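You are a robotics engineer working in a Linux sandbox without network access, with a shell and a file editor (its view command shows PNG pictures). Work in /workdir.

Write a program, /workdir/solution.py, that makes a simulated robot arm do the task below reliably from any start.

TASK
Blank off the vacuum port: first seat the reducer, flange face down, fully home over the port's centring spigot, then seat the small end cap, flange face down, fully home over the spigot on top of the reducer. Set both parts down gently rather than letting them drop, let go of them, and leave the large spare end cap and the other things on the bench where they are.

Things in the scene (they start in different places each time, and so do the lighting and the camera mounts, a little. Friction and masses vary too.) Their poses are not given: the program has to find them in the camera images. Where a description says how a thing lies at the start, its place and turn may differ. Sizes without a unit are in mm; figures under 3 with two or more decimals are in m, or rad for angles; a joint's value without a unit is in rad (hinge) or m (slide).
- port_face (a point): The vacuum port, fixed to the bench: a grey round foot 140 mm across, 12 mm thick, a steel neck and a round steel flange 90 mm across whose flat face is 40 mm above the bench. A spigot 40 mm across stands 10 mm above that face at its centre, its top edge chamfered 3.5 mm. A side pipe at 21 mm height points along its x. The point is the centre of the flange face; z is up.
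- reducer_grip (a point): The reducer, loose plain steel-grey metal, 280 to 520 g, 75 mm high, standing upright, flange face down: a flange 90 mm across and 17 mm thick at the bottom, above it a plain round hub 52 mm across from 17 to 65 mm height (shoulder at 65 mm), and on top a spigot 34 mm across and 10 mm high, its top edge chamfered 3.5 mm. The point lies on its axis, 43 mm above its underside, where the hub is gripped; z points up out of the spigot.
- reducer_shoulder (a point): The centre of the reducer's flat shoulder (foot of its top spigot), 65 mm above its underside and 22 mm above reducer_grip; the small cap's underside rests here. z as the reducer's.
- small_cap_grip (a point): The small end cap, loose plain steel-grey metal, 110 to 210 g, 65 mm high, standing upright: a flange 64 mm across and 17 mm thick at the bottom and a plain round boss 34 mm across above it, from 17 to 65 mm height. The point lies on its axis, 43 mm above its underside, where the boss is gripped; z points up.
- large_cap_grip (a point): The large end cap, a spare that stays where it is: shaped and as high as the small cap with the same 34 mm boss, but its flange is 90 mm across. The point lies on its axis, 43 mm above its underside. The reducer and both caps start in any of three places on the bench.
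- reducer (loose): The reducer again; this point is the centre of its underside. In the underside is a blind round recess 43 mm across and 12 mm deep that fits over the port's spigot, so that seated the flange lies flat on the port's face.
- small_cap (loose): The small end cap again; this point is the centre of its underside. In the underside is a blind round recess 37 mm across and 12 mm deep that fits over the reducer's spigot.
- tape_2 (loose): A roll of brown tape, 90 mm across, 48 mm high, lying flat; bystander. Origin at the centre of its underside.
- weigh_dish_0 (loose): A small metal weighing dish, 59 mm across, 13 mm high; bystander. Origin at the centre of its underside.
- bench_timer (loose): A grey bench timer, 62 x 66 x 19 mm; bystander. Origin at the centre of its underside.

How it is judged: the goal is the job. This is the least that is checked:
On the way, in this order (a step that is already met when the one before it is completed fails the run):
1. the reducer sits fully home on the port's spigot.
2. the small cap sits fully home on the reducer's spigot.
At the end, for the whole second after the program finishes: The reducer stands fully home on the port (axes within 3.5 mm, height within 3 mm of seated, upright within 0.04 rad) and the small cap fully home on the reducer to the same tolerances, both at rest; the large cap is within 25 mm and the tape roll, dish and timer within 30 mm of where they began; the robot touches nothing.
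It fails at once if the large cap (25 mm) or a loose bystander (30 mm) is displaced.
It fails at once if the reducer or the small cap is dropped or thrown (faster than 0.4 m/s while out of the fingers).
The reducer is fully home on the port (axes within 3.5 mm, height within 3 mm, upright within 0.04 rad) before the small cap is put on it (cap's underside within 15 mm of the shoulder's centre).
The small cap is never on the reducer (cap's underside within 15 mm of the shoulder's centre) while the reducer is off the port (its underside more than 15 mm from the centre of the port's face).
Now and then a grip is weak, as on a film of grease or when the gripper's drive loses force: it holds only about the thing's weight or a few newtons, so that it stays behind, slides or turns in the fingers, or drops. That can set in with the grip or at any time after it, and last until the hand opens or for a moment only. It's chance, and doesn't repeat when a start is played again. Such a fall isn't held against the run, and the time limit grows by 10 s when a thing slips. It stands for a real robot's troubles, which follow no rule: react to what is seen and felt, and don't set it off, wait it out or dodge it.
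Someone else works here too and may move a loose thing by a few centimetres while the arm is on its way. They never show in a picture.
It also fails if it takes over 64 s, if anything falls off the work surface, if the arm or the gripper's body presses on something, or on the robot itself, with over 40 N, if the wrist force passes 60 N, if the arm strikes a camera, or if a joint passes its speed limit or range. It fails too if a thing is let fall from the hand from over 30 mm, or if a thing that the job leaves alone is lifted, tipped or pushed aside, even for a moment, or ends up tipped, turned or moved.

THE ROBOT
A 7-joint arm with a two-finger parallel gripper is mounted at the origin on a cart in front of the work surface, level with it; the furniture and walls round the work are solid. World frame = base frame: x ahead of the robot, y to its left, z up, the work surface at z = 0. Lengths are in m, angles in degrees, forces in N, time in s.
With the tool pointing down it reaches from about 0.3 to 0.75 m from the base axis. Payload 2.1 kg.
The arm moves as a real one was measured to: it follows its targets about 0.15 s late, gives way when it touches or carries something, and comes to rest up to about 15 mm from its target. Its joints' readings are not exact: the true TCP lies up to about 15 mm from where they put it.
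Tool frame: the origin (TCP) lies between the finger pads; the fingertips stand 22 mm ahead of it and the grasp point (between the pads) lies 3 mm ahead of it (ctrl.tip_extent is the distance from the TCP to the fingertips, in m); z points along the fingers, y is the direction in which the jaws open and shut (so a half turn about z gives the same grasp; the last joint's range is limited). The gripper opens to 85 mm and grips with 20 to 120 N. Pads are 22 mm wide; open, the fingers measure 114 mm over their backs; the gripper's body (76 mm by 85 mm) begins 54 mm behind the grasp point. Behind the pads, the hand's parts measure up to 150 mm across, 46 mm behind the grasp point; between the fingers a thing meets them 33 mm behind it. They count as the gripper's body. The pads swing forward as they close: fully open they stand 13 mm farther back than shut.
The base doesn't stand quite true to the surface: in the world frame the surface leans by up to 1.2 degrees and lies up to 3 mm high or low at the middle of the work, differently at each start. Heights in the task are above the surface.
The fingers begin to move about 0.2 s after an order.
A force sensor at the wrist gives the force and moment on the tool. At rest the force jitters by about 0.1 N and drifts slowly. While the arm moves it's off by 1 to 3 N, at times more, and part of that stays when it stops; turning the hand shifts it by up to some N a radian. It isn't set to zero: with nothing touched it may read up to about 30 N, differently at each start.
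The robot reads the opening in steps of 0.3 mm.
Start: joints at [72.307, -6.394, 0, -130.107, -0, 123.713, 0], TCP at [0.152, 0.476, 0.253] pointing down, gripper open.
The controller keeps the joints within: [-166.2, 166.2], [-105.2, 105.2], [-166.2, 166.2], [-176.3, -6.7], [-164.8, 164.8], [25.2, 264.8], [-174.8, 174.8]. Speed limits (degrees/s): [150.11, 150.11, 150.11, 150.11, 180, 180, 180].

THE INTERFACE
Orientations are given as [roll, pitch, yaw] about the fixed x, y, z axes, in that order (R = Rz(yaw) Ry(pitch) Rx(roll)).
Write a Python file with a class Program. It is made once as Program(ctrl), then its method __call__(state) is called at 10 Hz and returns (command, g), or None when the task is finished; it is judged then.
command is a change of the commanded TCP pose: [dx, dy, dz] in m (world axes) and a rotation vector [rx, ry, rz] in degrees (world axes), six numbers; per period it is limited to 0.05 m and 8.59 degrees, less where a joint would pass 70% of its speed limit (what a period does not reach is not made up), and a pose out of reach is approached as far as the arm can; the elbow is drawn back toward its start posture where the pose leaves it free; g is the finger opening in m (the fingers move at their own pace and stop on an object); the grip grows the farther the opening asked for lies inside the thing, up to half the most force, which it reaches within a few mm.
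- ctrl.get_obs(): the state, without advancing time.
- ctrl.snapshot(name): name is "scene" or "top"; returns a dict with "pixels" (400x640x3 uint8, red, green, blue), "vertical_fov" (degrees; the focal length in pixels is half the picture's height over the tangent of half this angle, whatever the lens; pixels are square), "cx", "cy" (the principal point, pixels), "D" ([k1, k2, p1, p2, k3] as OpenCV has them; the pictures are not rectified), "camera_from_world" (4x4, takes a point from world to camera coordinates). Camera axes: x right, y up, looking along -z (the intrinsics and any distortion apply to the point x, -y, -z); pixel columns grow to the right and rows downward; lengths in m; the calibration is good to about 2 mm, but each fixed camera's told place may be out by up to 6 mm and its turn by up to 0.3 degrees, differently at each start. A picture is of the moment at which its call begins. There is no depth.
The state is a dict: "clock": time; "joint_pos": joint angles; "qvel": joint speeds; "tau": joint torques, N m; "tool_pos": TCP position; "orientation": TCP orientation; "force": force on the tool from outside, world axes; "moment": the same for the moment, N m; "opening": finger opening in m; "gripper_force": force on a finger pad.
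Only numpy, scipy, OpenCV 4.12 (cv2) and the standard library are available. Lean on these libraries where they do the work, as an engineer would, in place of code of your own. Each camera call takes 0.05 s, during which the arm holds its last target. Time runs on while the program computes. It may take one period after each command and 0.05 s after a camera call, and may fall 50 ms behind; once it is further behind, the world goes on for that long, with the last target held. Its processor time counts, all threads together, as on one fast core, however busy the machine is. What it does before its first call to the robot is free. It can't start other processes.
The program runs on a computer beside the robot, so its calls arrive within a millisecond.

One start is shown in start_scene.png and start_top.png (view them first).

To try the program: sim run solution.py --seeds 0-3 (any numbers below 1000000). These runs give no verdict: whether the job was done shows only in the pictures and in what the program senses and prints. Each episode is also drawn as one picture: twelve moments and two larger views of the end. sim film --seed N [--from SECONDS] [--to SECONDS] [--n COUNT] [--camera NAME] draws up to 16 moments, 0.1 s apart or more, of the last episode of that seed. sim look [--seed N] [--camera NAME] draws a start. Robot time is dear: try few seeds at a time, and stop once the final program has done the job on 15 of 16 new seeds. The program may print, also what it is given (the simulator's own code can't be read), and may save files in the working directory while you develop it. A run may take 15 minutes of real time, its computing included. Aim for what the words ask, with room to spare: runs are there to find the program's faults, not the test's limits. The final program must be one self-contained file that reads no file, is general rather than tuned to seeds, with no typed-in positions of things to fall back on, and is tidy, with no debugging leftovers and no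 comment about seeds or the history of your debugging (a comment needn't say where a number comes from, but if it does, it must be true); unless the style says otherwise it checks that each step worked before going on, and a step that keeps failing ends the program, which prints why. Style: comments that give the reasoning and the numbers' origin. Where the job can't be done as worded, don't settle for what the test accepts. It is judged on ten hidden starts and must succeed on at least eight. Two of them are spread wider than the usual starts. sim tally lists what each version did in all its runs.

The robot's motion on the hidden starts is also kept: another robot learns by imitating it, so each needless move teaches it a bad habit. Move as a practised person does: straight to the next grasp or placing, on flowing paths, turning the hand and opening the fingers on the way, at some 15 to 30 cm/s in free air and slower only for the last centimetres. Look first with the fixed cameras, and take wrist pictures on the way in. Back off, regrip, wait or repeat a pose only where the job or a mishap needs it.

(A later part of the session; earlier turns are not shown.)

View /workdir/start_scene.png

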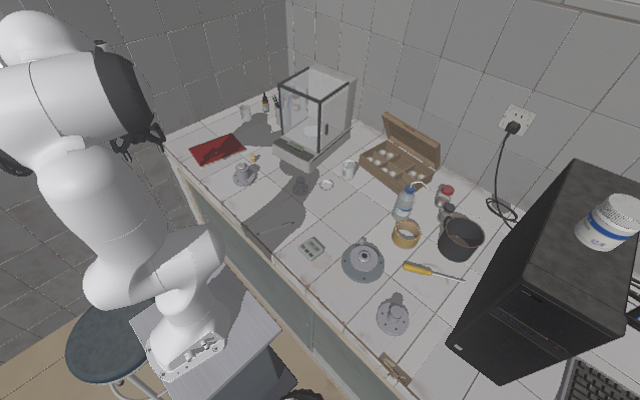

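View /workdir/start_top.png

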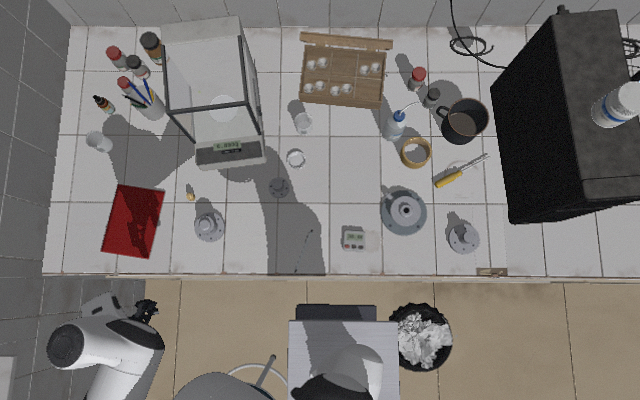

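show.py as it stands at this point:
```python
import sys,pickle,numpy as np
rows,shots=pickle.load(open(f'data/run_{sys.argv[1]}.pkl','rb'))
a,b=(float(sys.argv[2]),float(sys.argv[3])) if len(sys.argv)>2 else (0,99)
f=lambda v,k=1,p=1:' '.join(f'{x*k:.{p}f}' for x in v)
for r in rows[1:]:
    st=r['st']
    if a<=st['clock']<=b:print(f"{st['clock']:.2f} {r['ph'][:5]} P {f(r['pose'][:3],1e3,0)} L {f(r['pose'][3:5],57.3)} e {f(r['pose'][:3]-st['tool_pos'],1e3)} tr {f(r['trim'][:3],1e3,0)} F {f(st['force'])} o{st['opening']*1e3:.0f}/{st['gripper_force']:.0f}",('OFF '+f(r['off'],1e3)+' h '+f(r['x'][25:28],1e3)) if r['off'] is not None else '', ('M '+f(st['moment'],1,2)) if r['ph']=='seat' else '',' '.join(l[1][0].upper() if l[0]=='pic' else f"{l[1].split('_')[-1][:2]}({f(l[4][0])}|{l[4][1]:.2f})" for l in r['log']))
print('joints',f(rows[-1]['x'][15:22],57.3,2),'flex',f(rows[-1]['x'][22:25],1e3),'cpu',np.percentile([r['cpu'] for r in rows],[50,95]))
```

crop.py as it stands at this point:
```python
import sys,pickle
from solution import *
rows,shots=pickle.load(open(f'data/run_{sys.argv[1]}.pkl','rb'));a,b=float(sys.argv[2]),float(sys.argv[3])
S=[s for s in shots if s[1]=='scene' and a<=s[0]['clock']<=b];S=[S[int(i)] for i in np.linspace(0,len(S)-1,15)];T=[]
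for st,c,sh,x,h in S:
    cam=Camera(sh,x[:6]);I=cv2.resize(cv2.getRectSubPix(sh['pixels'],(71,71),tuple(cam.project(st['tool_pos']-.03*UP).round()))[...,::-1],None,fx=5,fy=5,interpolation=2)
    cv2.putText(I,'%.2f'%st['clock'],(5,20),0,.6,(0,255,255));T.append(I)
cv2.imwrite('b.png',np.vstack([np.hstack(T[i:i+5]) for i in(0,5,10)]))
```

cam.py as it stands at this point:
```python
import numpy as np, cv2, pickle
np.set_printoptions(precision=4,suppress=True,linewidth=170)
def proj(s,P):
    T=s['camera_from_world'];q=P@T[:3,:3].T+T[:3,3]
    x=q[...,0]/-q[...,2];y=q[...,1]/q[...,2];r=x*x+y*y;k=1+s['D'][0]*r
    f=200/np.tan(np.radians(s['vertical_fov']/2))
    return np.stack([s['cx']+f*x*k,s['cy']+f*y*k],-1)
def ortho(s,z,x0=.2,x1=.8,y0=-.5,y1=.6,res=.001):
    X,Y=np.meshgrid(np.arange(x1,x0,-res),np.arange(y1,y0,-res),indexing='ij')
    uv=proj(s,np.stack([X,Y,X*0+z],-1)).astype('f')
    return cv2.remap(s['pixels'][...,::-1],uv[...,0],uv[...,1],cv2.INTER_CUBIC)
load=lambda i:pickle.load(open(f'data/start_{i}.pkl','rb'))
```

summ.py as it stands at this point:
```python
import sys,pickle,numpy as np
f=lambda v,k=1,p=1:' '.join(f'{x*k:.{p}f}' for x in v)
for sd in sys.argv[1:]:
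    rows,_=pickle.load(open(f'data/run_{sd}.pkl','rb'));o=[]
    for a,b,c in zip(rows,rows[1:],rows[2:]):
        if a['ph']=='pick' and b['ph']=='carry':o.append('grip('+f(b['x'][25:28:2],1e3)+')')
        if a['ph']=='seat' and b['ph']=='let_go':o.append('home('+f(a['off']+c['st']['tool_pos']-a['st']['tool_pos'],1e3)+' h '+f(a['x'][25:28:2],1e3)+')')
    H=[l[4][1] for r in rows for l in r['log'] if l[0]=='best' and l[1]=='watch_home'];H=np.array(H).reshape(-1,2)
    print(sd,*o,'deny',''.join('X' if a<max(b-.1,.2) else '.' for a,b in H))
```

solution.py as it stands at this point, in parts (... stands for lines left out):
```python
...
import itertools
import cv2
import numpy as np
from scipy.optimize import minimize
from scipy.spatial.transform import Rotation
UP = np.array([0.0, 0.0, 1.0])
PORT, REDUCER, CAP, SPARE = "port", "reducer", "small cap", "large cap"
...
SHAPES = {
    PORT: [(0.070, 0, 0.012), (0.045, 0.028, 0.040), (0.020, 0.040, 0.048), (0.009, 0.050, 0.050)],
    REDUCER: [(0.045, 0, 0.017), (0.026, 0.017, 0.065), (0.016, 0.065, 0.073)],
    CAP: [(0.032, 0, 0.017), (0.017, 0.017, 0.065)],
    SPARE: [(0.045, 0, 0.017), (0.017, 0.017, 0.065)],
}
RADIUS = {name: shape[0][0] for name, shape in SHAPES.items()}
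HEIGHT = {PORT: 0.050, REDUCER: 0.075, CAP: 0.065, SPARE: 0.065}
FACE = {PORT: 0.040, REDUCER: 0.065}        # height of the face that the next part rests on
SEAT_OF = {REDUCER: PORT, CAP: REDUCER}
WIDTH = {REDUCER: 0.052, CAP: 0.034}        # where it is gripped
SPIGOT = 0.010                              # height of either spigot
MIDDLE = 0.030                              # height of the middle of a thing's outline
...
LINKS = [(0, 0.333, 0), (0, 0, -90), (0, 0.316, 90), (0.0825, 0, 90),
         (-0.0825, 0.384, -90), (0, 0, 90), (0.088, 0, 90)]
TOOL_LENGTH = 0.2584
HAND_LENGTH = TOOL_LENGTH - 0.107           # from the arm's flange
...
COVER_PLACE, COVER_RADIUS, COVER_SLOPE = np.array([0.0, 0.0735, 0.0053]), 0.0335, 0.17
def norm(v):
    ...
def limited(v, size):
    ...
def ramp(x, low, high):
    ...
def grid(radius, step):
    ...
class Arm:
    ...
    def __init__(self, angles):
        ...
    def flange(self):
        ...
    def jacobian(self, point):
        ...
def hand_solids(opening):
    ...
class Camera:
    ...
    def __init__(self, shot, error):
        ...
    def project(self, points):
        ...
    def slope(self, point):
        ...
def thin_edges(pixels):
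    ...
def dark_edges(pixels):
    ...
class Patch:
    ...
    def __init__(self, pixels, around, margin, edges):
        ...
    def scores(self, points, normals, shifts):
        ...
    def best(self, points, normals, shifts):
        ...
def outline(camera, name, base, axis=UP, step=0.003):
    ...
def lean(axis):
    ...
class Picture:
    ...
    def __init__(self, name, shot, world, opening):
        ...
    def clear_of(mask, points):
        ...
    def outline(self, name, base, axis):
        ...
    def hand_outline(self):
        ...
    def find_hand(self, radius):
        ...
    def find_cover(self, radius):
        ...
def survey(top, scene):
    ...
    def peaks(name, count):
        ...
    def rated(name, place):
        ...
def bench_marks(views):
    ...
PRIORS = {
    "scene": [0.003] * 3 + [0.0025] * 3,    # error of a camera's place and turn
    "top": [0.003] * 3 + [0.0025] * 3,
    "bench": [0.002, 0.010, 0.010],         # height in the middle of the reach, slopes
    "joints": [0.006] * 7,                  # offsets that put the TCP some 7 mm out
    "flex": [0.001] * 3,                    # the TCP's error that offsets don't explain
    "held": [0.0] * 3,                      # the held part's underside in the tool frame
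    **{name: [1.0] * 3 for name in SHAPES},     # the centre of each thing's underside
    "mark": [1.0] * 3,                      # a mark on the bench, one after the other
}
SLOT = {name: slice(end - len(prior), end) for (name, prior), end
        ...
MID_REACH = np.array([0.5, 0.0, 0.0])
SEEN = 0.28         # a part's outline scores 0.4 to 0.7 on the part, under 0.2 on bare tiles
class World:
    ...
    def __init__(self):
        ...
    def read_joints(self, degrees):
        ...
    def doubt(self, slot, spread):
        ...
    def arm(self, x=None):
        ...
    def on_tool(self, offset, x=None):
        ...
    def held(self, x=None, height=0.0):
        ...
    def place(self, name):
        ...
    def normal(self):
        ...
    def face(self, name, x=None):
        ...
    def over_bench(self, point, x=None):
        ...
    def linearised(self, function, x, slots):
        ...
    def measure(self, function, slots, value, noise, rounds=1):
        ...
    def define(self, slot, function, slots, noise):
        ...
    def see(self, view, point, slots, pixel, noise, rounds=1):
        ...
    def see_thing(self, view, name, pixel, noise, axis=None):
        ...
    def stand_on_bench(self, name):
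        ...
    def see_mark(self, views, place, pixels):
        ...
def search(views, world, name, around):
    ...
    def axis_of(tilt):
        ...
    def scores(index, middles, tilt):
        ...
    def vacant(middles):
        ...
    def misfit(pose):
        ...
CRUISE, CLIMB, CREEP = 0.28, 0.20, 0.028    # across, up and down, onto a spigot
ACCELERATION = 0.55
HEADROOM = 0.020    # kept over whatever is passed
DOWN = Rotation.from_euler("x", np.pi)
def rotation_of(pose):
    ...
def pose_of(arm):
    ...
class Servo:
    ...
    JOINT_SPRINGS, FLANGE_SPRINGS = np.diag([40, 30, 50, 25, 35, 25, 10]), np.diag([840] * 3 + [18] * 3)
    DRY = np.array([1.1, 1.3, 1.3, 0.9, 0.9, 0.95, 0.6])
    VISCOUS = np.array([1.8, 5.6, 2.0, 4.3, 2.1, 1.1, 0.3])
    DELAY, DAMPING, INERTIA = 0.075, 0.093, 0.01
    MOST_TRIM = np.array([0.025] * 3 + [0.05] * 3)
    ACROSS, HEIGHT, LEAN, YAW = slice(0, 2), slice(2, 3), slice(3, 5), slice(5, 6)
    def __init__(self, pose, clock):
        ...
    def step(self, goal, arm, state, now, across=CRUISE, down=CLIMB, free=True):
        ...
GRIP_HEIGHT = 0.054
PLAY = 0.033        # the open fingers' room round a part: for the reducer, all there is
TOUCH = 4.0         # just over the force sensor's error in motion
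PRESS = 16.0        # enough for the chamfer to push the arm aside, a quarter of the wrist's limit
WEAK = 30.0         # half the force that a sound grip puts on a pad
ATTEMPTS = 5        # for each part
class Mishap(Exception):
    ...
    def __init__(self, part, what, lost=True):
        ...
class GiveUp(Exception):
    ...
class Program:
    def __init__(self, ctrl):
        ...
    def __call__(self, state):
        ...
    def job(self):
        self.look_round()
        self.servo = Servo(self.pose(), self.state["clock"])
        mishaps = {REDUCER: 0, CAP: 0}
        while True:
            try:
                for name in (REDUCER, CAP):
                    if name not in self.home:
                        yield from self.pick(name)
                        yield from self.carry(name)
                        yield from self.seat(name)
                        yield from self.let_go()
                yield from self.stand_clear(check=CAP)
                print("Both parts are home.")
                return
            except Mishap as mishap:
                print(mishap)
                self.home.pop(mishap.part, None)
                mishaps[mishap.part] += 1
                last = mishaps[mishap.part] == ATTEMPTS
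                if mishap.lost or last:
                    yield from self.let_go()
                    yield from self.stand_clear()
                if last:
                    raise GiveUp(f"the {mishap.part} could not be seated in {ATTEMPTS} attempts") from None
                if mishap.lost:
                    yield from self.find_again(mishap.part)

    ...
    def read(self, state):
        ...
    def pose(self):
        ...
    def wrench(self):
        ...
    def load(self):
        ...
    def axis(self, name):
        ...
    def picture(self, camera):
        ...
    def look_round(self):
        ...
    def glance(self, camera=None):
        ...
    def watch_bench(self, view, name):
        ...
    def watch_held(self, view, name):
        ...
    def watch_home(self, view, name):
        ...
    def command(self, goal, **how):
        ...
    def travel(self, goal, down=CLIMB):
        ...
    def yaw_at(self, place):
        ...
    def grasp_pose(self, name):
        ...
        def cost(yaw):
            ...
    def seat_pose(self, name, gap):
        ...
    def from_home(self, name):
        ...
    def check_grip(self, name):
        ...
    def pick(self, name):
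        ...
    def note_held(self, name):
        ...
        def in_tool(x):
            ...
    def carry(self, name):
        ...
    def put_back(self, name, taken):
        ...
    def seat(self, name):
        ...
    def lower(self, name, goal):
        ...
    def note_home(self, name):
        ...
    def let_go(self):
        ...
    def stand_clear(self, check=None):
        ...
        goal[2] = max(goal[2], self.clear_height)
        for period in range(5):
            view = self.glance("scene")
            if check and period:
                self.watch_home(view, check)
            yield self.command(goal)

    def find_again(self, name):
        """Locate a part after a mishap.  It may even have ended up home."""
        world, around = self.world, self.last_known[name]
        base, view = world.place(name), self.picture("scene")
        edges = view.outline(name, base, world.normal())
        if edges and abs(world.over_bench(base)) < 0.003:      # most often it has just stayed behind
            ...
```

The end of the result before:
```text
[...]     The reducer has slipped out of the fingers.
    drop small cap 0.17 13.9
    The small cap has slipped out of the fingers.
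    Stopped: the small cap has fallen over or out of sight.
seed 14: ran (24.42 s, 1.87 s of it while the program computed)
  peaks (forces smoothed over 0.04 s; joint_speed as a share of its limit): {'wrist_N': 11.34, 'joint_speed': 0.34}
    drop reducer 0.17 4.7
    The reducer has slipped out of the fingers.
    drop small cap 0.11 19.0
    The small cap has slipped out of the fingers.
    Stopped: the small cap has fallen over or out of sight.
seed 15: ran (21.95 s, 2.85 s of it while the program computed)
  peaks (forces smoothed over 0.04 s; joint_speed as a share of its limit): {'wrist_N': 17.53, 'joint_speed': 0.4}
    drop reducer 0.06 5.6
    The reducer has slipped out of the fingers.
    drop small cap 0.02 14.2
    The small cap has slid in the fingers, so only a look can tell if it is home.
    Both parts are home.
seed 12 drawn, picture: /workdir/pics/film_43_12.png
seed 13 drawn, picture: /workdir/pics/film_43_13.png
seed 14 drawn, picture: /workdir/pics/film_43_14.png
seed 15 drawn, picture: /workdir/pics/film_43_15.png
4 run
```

```bash
cd /workdir; cat > lost.py <<'E'
import sys,pickle
from solution import *
T=[]
for sd in sys.argv[1:]:
    rows,shots=pickle.load(open(f'data/run_{sd}.pkl','rb'));k=0
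    for a,b in zip([rows[0]]+rows,rows):
        if a['off'] is not None:p=a['pose'][:3]
        if a['ph']=='find_again' and b['ph']!='find_again':
            for st,c,sh,x,h in shots[k:k+2]:
                I=cv2.resize(cv2.getRectSubPix(sh['pixels'],(111,111),tuple(Camera(sh,x[SLOT[c]]).project(p*[1,1,.2]).round()))[...,::-1],None,fx=4,fy=4,interpolation=2);cv2.putText(I,sd+' %.1f'%st['clock'],(5,20),0,.6,(0,255,255));T.append(I)
        k+=sum(l[0]=='pic' for l in b['log'])
T+=[T[0]*0]*(-len(T)%4)
cv2.imwrite('a.png',np.vstack([np.hstack(T[i:i+4]) for i in range(0,len(T),4)]))
E
python3 lost.py 12 13 14 15; python3 show.py 12 21 26 | cut -c1-200; python3 crop.py 12 21.5 26
```

View /workdir/a.png

View /workdir/b.png

```text
21.07 carry P 426 -312 161 L -0.3 -1.0 e 1.8 6.6 -3.7 tr -1 -5 11 F 1.4 6.1 -1.3 o32/30 OFF -98.2 -154.8 0.9 h 1.4 -0.1 52.7  S co(0.0 0.1|0.74) ha(0.2 -0.3|0.54) he(-0.1 -0.5|0.74) he(-0.1 -0.5|0.74)
21.23 carry P 439 -288 185 L -0.4 -1.1 e 1.7 6.6 -3.7 tr -0 -6 10 F 1.5 6.0 -1.3 o32/30 OFF -85.3 -131.0 24.9 h 1.4 -0.1 52.7  T co(-0.5 0.1|0.35)
21.38 carry P 459 -255 195 L -0.5 -1.2 e 1.7 7.1 -3.7 tr 0 -6 10 F 0.9 7.4 -2.1 o32/30 OFF -65.6 -98.4 36.0 h 1.4 -0.1 52.6  S co(0.1 0.2|0.53) ha(0.1 -0.3|0.50) he(-0.4 -0.4|0.67) he(-0.4 -0.4|0.67)
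21.52 carry P 481 -218 200 L -0.6 -1.3 e 1.6 7.2 -3.8 tr 1 -7 10 F 2.2 8.0 -4.3 o32/30 OFF -43.8 -61.9 40.3 h 1.3 -0.1 52.5  S co(0.2 0.2|0.46) ha(0.1 -0.2|0.49)
21.68 carry P 500 -188 211 L -0.6 -1.1 e 1.0 7.2 -3.6 tr 2 -7 9 F 2.5 6.9 -1.9 o32/30 OFF -24.7 -31.8 51.6 h 1.5 -0.1 52.7  T co(0.2 0.4|0.47)
21.82 carry P 516 -170 216 L -0.6 -1.1 e 1.0 7.5 -3.3 tr 2 -6 6 F 3.4 6.3 -0.8 o32/30 OFF -8.7 -13.6 56.1 h 1.5 -0.1 52.8  S co(0.4 0.5|0.38) ha(0.0 -0.4|0.46)
21.98 carry P 525 -160 199 L -0.7 -0.7 e 1.0 7.4 -3.8 tr 2 -5 7 F 2.2 8.7 -0.4 o37/0 OFF -0.3 -3.7 39.3 h 1.4 -0.1 52.6  S co(0.4 0.7|0.48) ha(0.0 0.1|0.47)
22.12 carry P 530 -157 183 L -0.8 -0.6 e 0.9 7.5 -3.8 tr -0 -5 9 F 2.2 7.4 -2.5 o38/0 OFF 4.5 -0.2 23.3 h 1.4 -0.1 52.6  T co(0.0 0.3|0.41)
22.27 seat P 531 -157 177 L -0.7 -0.7 e 1.0 7.4 -4.1 tr -0 -5 9 F -0.4 7.6 10.9 o32/16 OFF 5.9 -0.5 18.0 h 1.3 -0.1 52.5 M -0.21 0.61 -0.09 S co(0.5 0.5|0.53) ha(0.0 0.0|0.49)
22.43 seat P 531 -157 178 L -0.8 -0.9 e 1.0 7.4 -4.1 tr -0 -5 9 F 1.2 7.4 2.6 o31/60 OFF 6.2 -0.6 18.3 h 1.3 -0.1 52.5 M -0.10 0.37 -0.08 
22.52 seat P 531 -157 178 L -0.8 -0.9 e 1.0 7.4 -4.1 tr -4 -5 8 F 2.2 6.3 -1.9 o31/49 OFF 6.2 -0.7 18.3 h 1.3 -0.1 52.5 M -0.45 0.07 -0.09 
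22.62 seat P 531 -157 177 L -0.8 -1.0 e 1.0 7.4 -4.1 tr -6 -4 8 F 2.1 6.7 0.2 o33/14 OFF 5.9 -0.6 17.1 h 1.3 -0.1 52.5 M -0.37 0.01 -0.08 
22.73 seat P 529 -157 173 L -0.8 -1.1 e 1.0 7.3 -4.1 tr -6 -4 8 F 2.3 6.2 -0.0 o33/13 OFF 4.3 -0.9 14.0 h 1.3 -0.1 52.5 M -0.41 -0.05 -0.09 
22.82 seat P 526 -158 169 L -0.9 -1.0 e 1.0 7.3 -4.1 tr -6 -4 8 F 2.4 6.3 -0.7 o33/13 OFF 1.4 -1.3 9.8 h 1.3 -0.1 52.5 M -0.45 0.00 -0.07 
22.93 seat P 524 -158 166 L -0.9 -1.1 e 1.0 7.3 -4.1 tr -6 -4 8 F 2.5 6.4 -0.2 o33/13 OFF -0.5 -1.6 6.8 h 1.3 -0.1 52.5 M -0.53 -0.07 -0.09 
23.02 seat P 523 -158 165 L -0.9 -1.1 e 1.0 7.3 -4.1 tr -6 -4 8 F 2.4 6.2 0.1 o33/13 OFF -1.2 -1.5 5.1 h 1.3 -0.1 52.5 M -0.54 -0.05 -0.09 
23.12 seat P 523 -158 163 L -0.9 -1.2 e 1.0 7.3 -4.1 tr -6 -4 8 F 2.1 6.2 0.5 o33/13 OFF -1.6 -1.4 3.6 h 1.3 -0.1 52.5 M -0.59 -0.05 -0.08 
23.23 seat P 523 -158 161 L -0.9 -1.2 e 1.0 7.3 -4.1 tr -6 -4 8 F 2.2 6.6 0.4 o33/13 OFF -1.9 -1.5 1.3 h 1.3 -0.1 52.5 M -0.58 -0.02 -0.09 
23.32 seat P 522 -158 158 L -0.9 -1.2 e 1.0 7.3 -4.1 tr -6 -4 8 F 2.2 6.1 0.6 o33/13 OFF -2.2 -1.7 -1.7 h 1.3 -0.1 52.5 M -0.57 -0.01 -0.10 
23.43 seat P 522 -158 155 L -0.9 -1.2 e 0.9 7.3 -4.1 tr -6 -4 8 F 1.9 6.6 -0.2 o33/13 OFF -2.4 -1.7 -4.8 h 1.3 -0.1 52.5 M -0.58 0.02 -0.10 
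23.52 let_g P 522 -158 152 L -0.8 -1.2 e 0.9 7.3 -4.0 tr -6 -4 8 F 2.4 6.3 -0.4 o33/13   
23.62 let_g P 522 -158 149 L -0.8 -1.2 e 0.9 7.3 -4.0 tr -6 -4 8 F 2.7 6.3 -1.0 o33/13   
23.73 let_g P 521 -159 148 L -0.9 -1.2 e 0.9 7.3 -4.0 tr -6 -4 8 F 3.5 6.3 -2.1 o33/13   
23.82 stand P 520 -160 149 L -0.9 -1.3 e 1.0 7.2 -4.3 tr -5 -3 8 F 1.7 6.7 -1.7 o46/0   S co(0.3 0.6|0.57) ha(0.0 0.0|0.48)
23.98 stand P 520 -160 152 L -1.0 -1.6 e 1.0 7.1 -4.4 tr -5 -2 9 F 1.8 6.8 -1.7 o66/0   S co(0.4 0.2|0.55) ha(-0.1 0.1|0.49) ho(-0.1 0.3|0.59) ho(-0.1 0.3|0.59)
24.12 stand P 519 -160 160 L -0.9 -1.0 e 0.9 7.0 -4.5 tr -4 -2 10 F 1.1 7.0 -2.4 o67/0   S co(0.1 0.2|0.61) ha(-0.1 0.1|0.52) ho(-0.2 0.4|0.57) ho(-0.2 0.3|0.57)
24.27 stand P 521 -159 185 L -0.6 -0.7 e 0.9 7.0 -4.4 tr -4 -2 10 F 2.3 5.9 -1.4 o67/0   S co(0.3 -0.1|0.46) ha(-0.2 0.0|0.52) ho(-0.2 0.4|0.62) ho(-0.2 0.4|0.62)
24.43 stand P 520 -157 210 L -0.4 -1.0 e 1.0 7.2 -4.4 tr -3 -2 8 F 1.8 6.7 0.2 o67/0   S co(0.3 0.1|0.42) ha(-0.2 -0.1|0.49) ho(-0.2 0.4|0.59) ho(-0.2 0.4|0.59)
24.57 - P 520 -156 215 L -0.4 -1.2 e 1.0 7.2 -4.4 tr -3 -2 8 F 1.5 7.0 -1.4 o67/0   
joints 0.25 0.26 0.21 0.01 0.13 -0.05 -0.01 flex 0.2 2.5 -1.9 cpu [0.02063722 0.08505243]
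```

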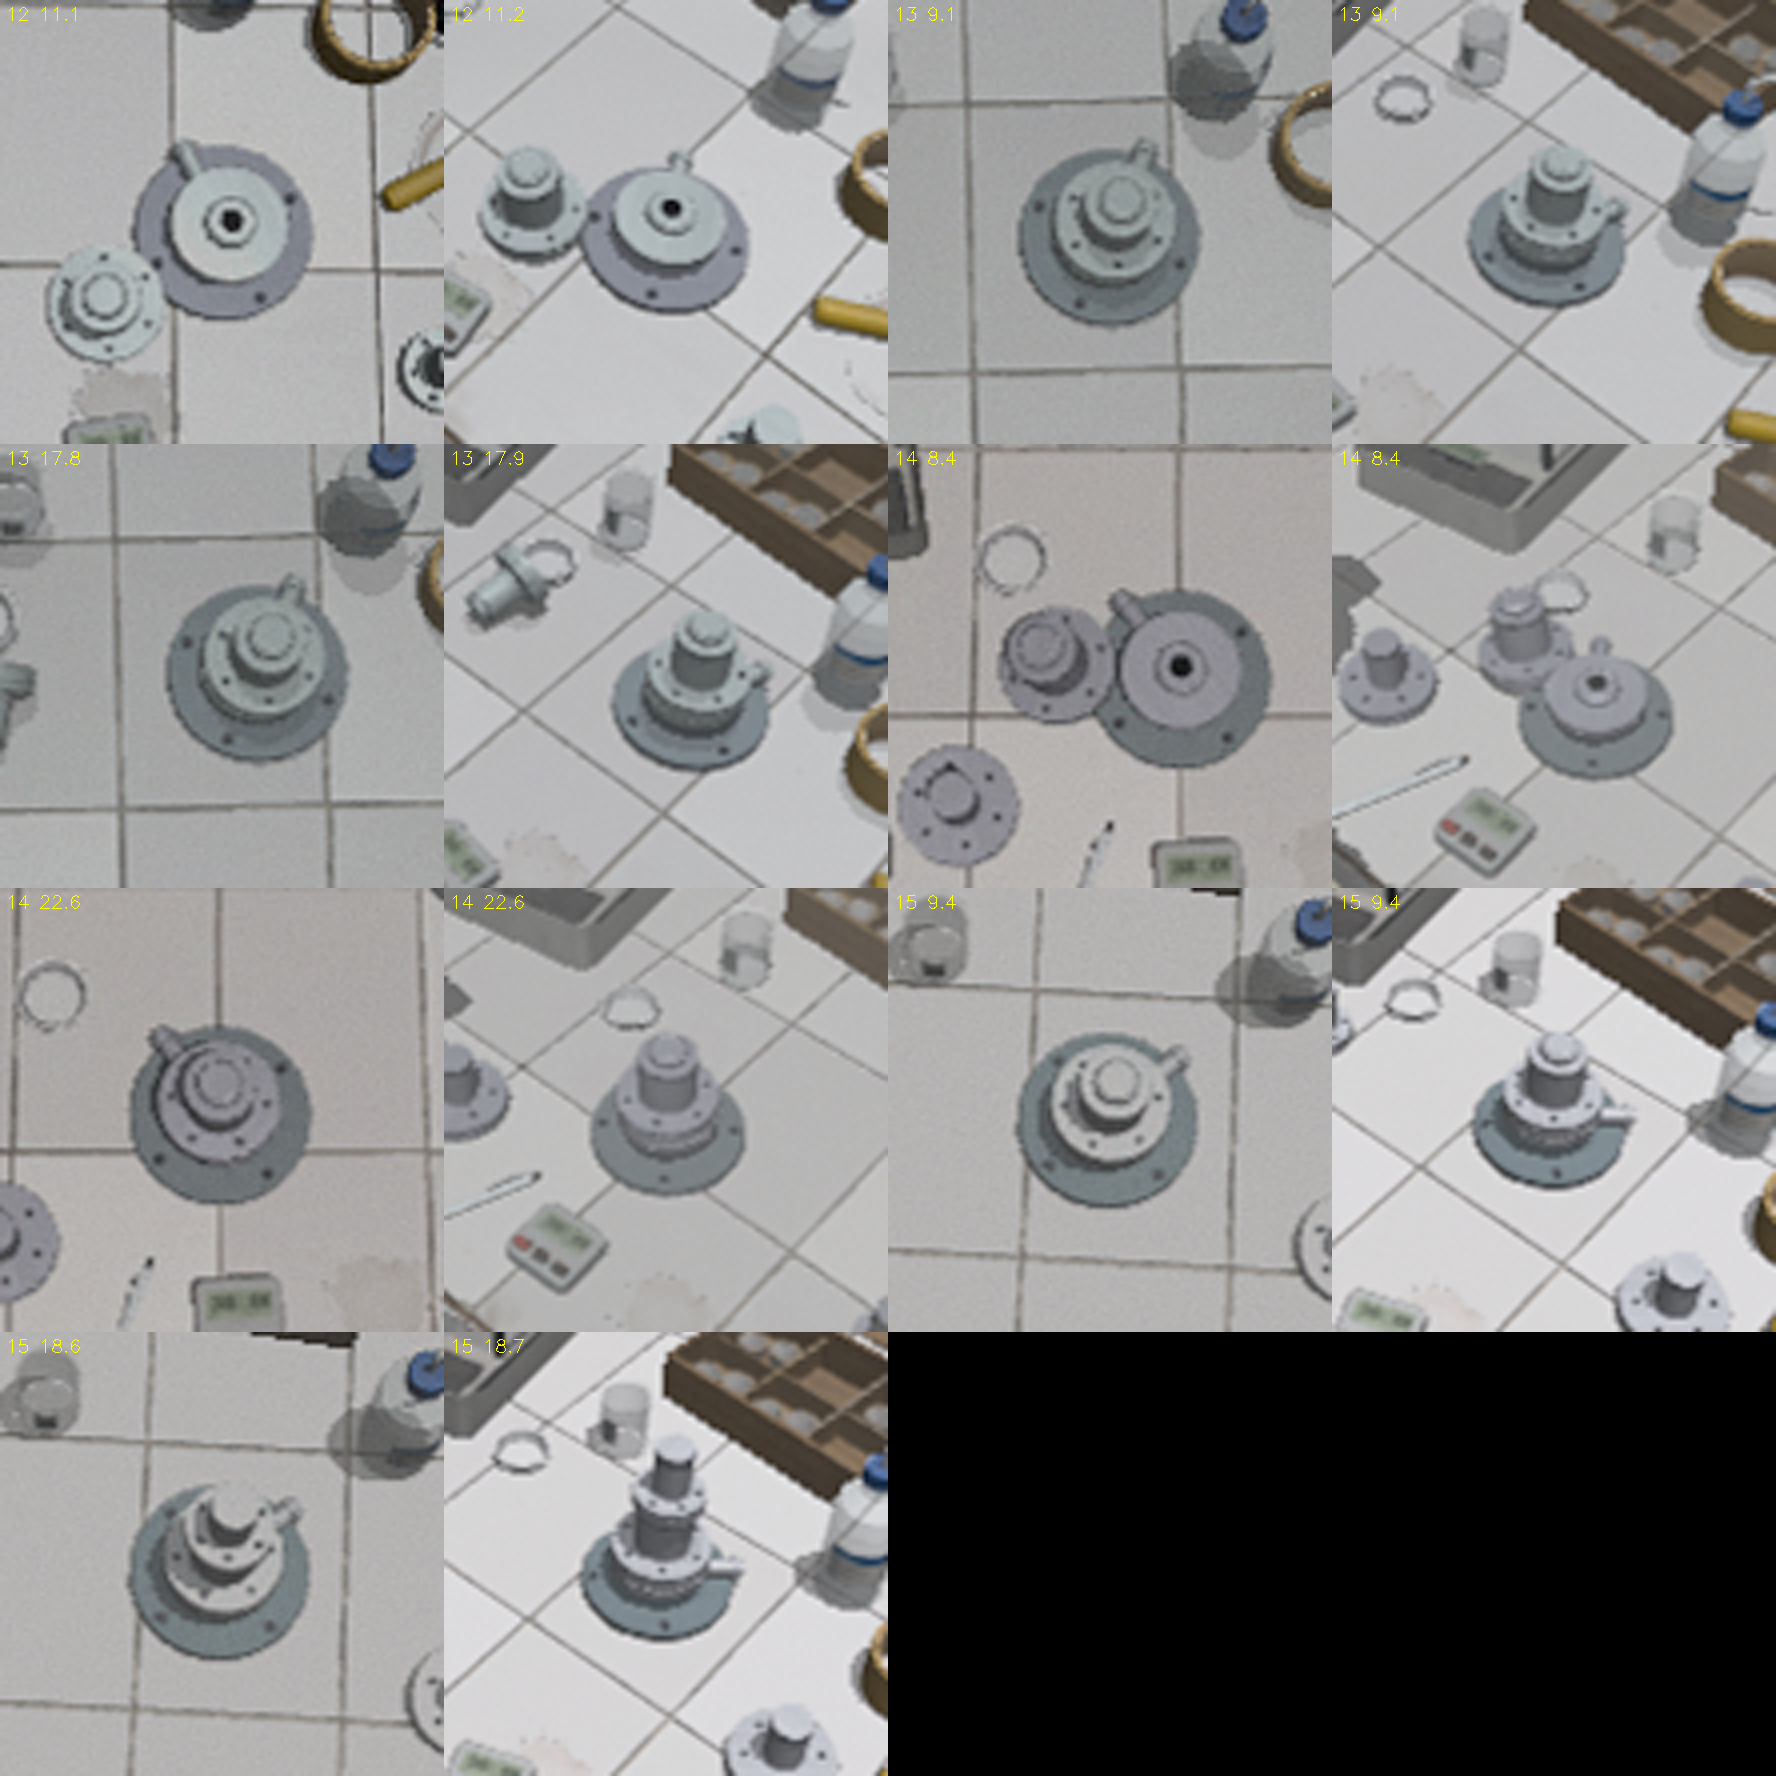

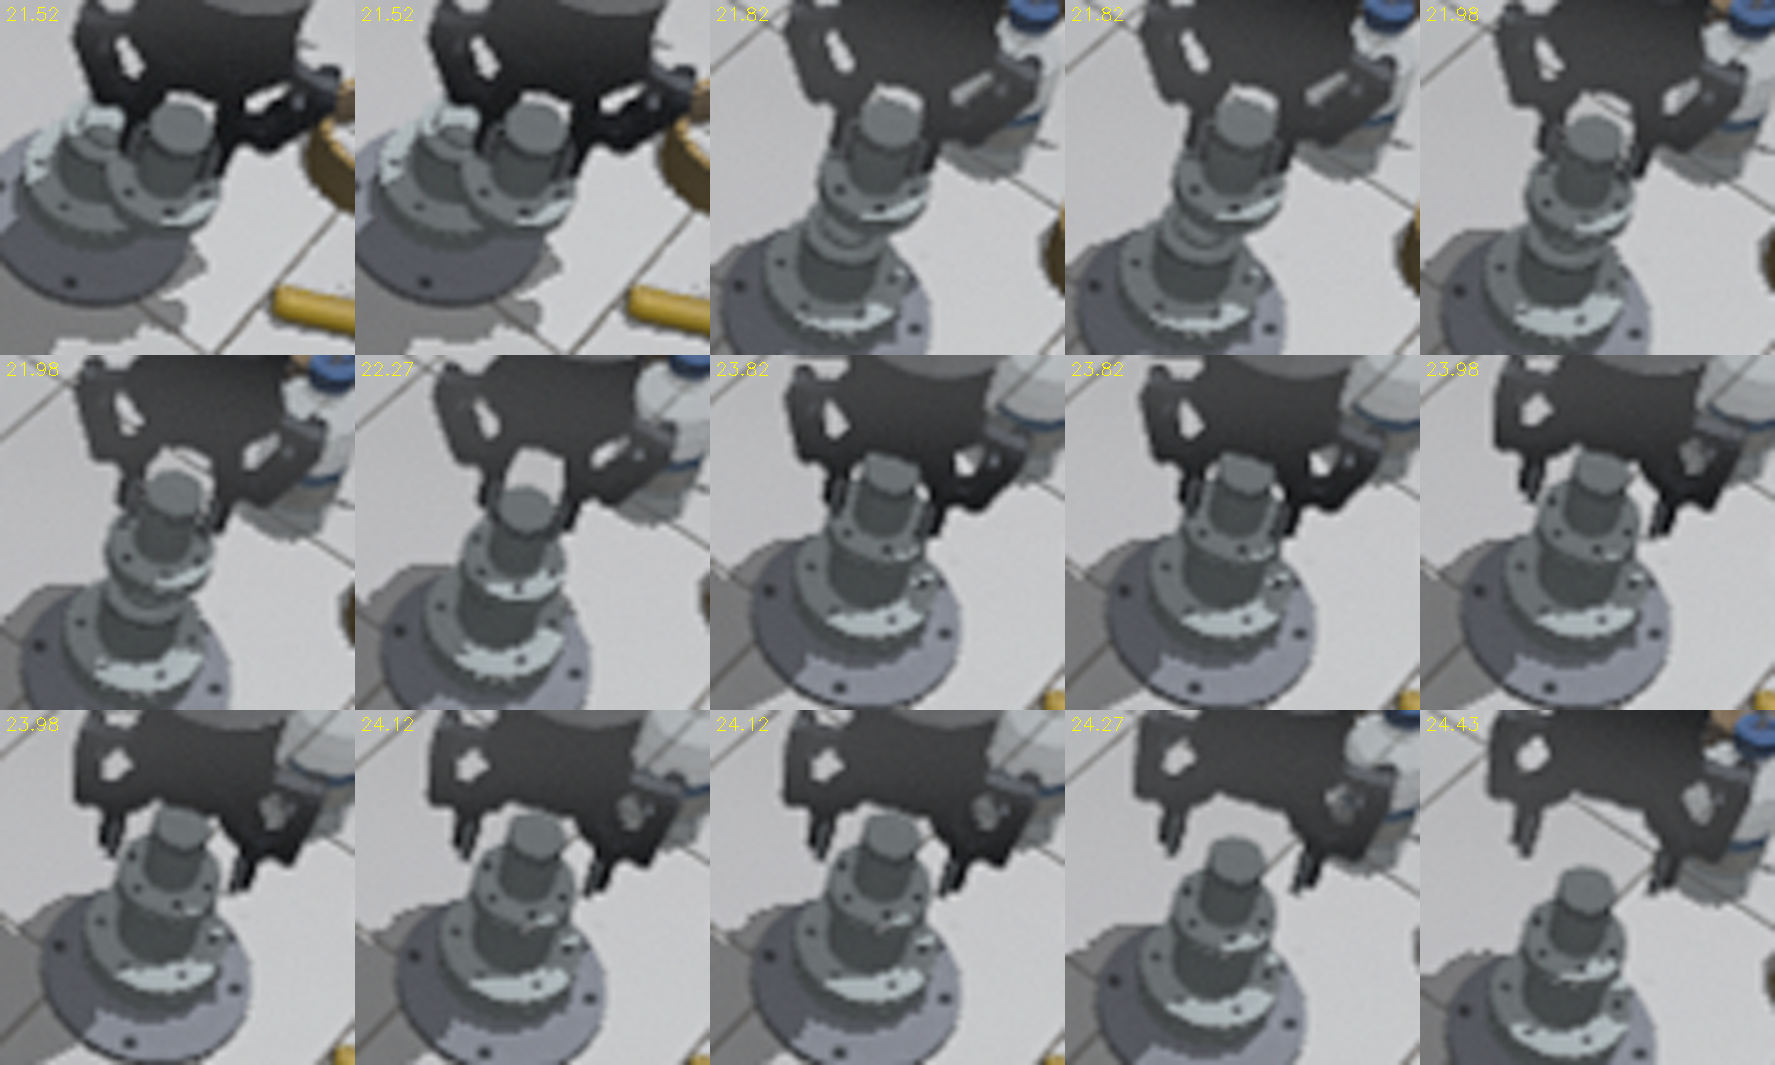

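```bash
cd /workdir; python3 - <<'E'
from cam import *
import glob
for f in sorted(glob.glob('data/run_*')):
    rows,_=pickle.load(open(f,'rb'));g=[int(r['st']['gripper_force']) for r in rows if r['off'] is not None]
    if min(g)<50:print(f,g)
d=load(20);I=[]
for c in('top','scene'):
    a=ortho(d[c][0],0,x0=.2,x1=.9,y0=-.7,y1=.6,res=.001).copy()
    for y in np.arange(-.6,.6,.1):cv2.line(a,(int(round((.6-y)*1e3)),0),(int(round((.6-y)*1e3)),700),(0,255,0));cv2.putText(a,'%.1f'%y,(int((.6-y)*1e3),690),0,.5,(0,0,255))
    for x in np.arange(.3,.9,.1):cv2.line(a,(0,int(round((.9-x)*1e3))),(1300,int(round((.9-x)*1e3))),(0,255,0));cv2.putText(a,'%.1f'%x,(0,int((.9-x)*1e3)),0,.5,(0,0,255))
    for r in pickle.load(open('res.pkl','rb')).values():
        for n,q in r.items():cv2.circle(a,(int((.6-q[0][0][1])*1e3),int((.9-q[0][0][0])*1e3)),4,(255,0,0) if n=='port' else (0,0,255),-1)
    I.append(a)
cv2.imwrite('a.png',np.vstack(I))
E
python3 show.py 20 | grep -B1 -A1 'o3[0-9]/[56]' | head -3 | cut -c1-60; sim film --seed 20 --from 10.5 --to 12 --n 4 --camera top
```

View /workdir/a.png

```text
data/run_12.pkl [63, 11, 8, 6, 9, 12, 14, 65, 64, 63, 63, 63, 63, 63, 63, 63, 63, 63, 63, 63, 63, 63, 0, 0, 9, 62, 62, 62, 62, 62, 62, 62, 62, 62, 62, 62, 62, 62, 62, 62, 62, 62, 62, 62, 62, 64, 59, 36, 30, 30, 30, 30, 30, 30, 30, 30, 30, 0, 0, 16, 59, 48, 13, 13, 13, 13, 13, 13, 13, 13, 13]
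data/run_13.pkl [63, 64, 64, 64, 63, 63, 63, 63, 64, 64, 64, 64, 64, 0, 0, 9, 59, 59, 59, 59, 59, 59, 59, 59, 59, 59, 59, 59, 59, 0, 0, 0]
data/run_14.pkl [64, 64, 64, 64, 64, 64, 64, 64, 0, 0, 0, 63, 63, 63, 62, 63, 63, 63, 63, 63, 63, 63, 63, 63, 63, 63, 63, 63, 63, 63, 63, 59, 59, 59, 59, 59, 59, 59, 59, 59, 59, 0, 0, 0]
data/run_15.pkl [64, 63, 63, 63, 63, 63, 63, 63, 63, 63, 63, 63, 63, 63, 0, 0, 3, 59, 59, 59, 59, 59, 59, 59, 59, 59, 59, 59, 59, 0, 0, 15, 59, 60, 60, 60, 60, 60, 60]
data/run_6.pkl [64, 11, 9, 5, 64, 64, 63, 63, 63, 63, 63, 63, 63, 63, 63, 63, 63, 63, 63, 63, 63, 63, 63, 63, 63, 63, 63, 63, 63, 63, 63, 59, 60, 59, 59, 59, 59, 59, 59, 59, 59, 59, 59, 59, 59, 59, 59, 59, 59, 59, 59, 60]
data/run_7.pkl [64, 64, 64, 64, 64, 64, 64, 64, 64, 64, 64, 64, 64, 64, 64, 64, 64, 64, 64, 64, 64, 64, 64, 64, 64, 64, 64, 59, 59, 59, 59, 59, 59, 59, 59, 59, 59, 59, 59, 18, 18, 18, 18, 18, 18, 18, 18, 18, 18, 64, 60, 60, 60, 60, 60, 61, 61, 61, 61]
data/run_9.pkl [63, 63, 63, 63, 63, 63, 63, 63, 63, 63, 63, 63, 63, 63, 63, 63, 63, 63, 63, 63, 63, 63, 63, 64, 64, 64, 64, 64, 64, 64, 64, 64, 63, 63, 63, 63, 63, 63, 63, 63, 63, 63, 63, 63, 63, 59, 21, 18, 18, 18, 18, 59, 59, 59, 59, 59, 59, 59, 59, 59, 59, 59, 59, 59, 59, 59, 59, 59, 59, 59, 59, 59, 59, 59, 59, 59, 59, 59, 59, 59, 59, 59, 60, 60, 60, 60, 60, 60, 60, 59, 59, 59, 59, 59, 59, 59, 59, 59, 59]
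10.93 pick P 412 -416 58 L -0.6 -1.4 e 2.1 4.3 -3.7 tr -1 -5
11.03 pick P 413 -416 58 L -0.6 -1.7 e 2.1 4.3 -3.7 tr -1 -5
11.13 carry P 413 -416 58 L -0.5 -1.8 e 2.1 4.4 -3.7 tr -3 -
picture: /workdir/pics/part_0_20.png
```

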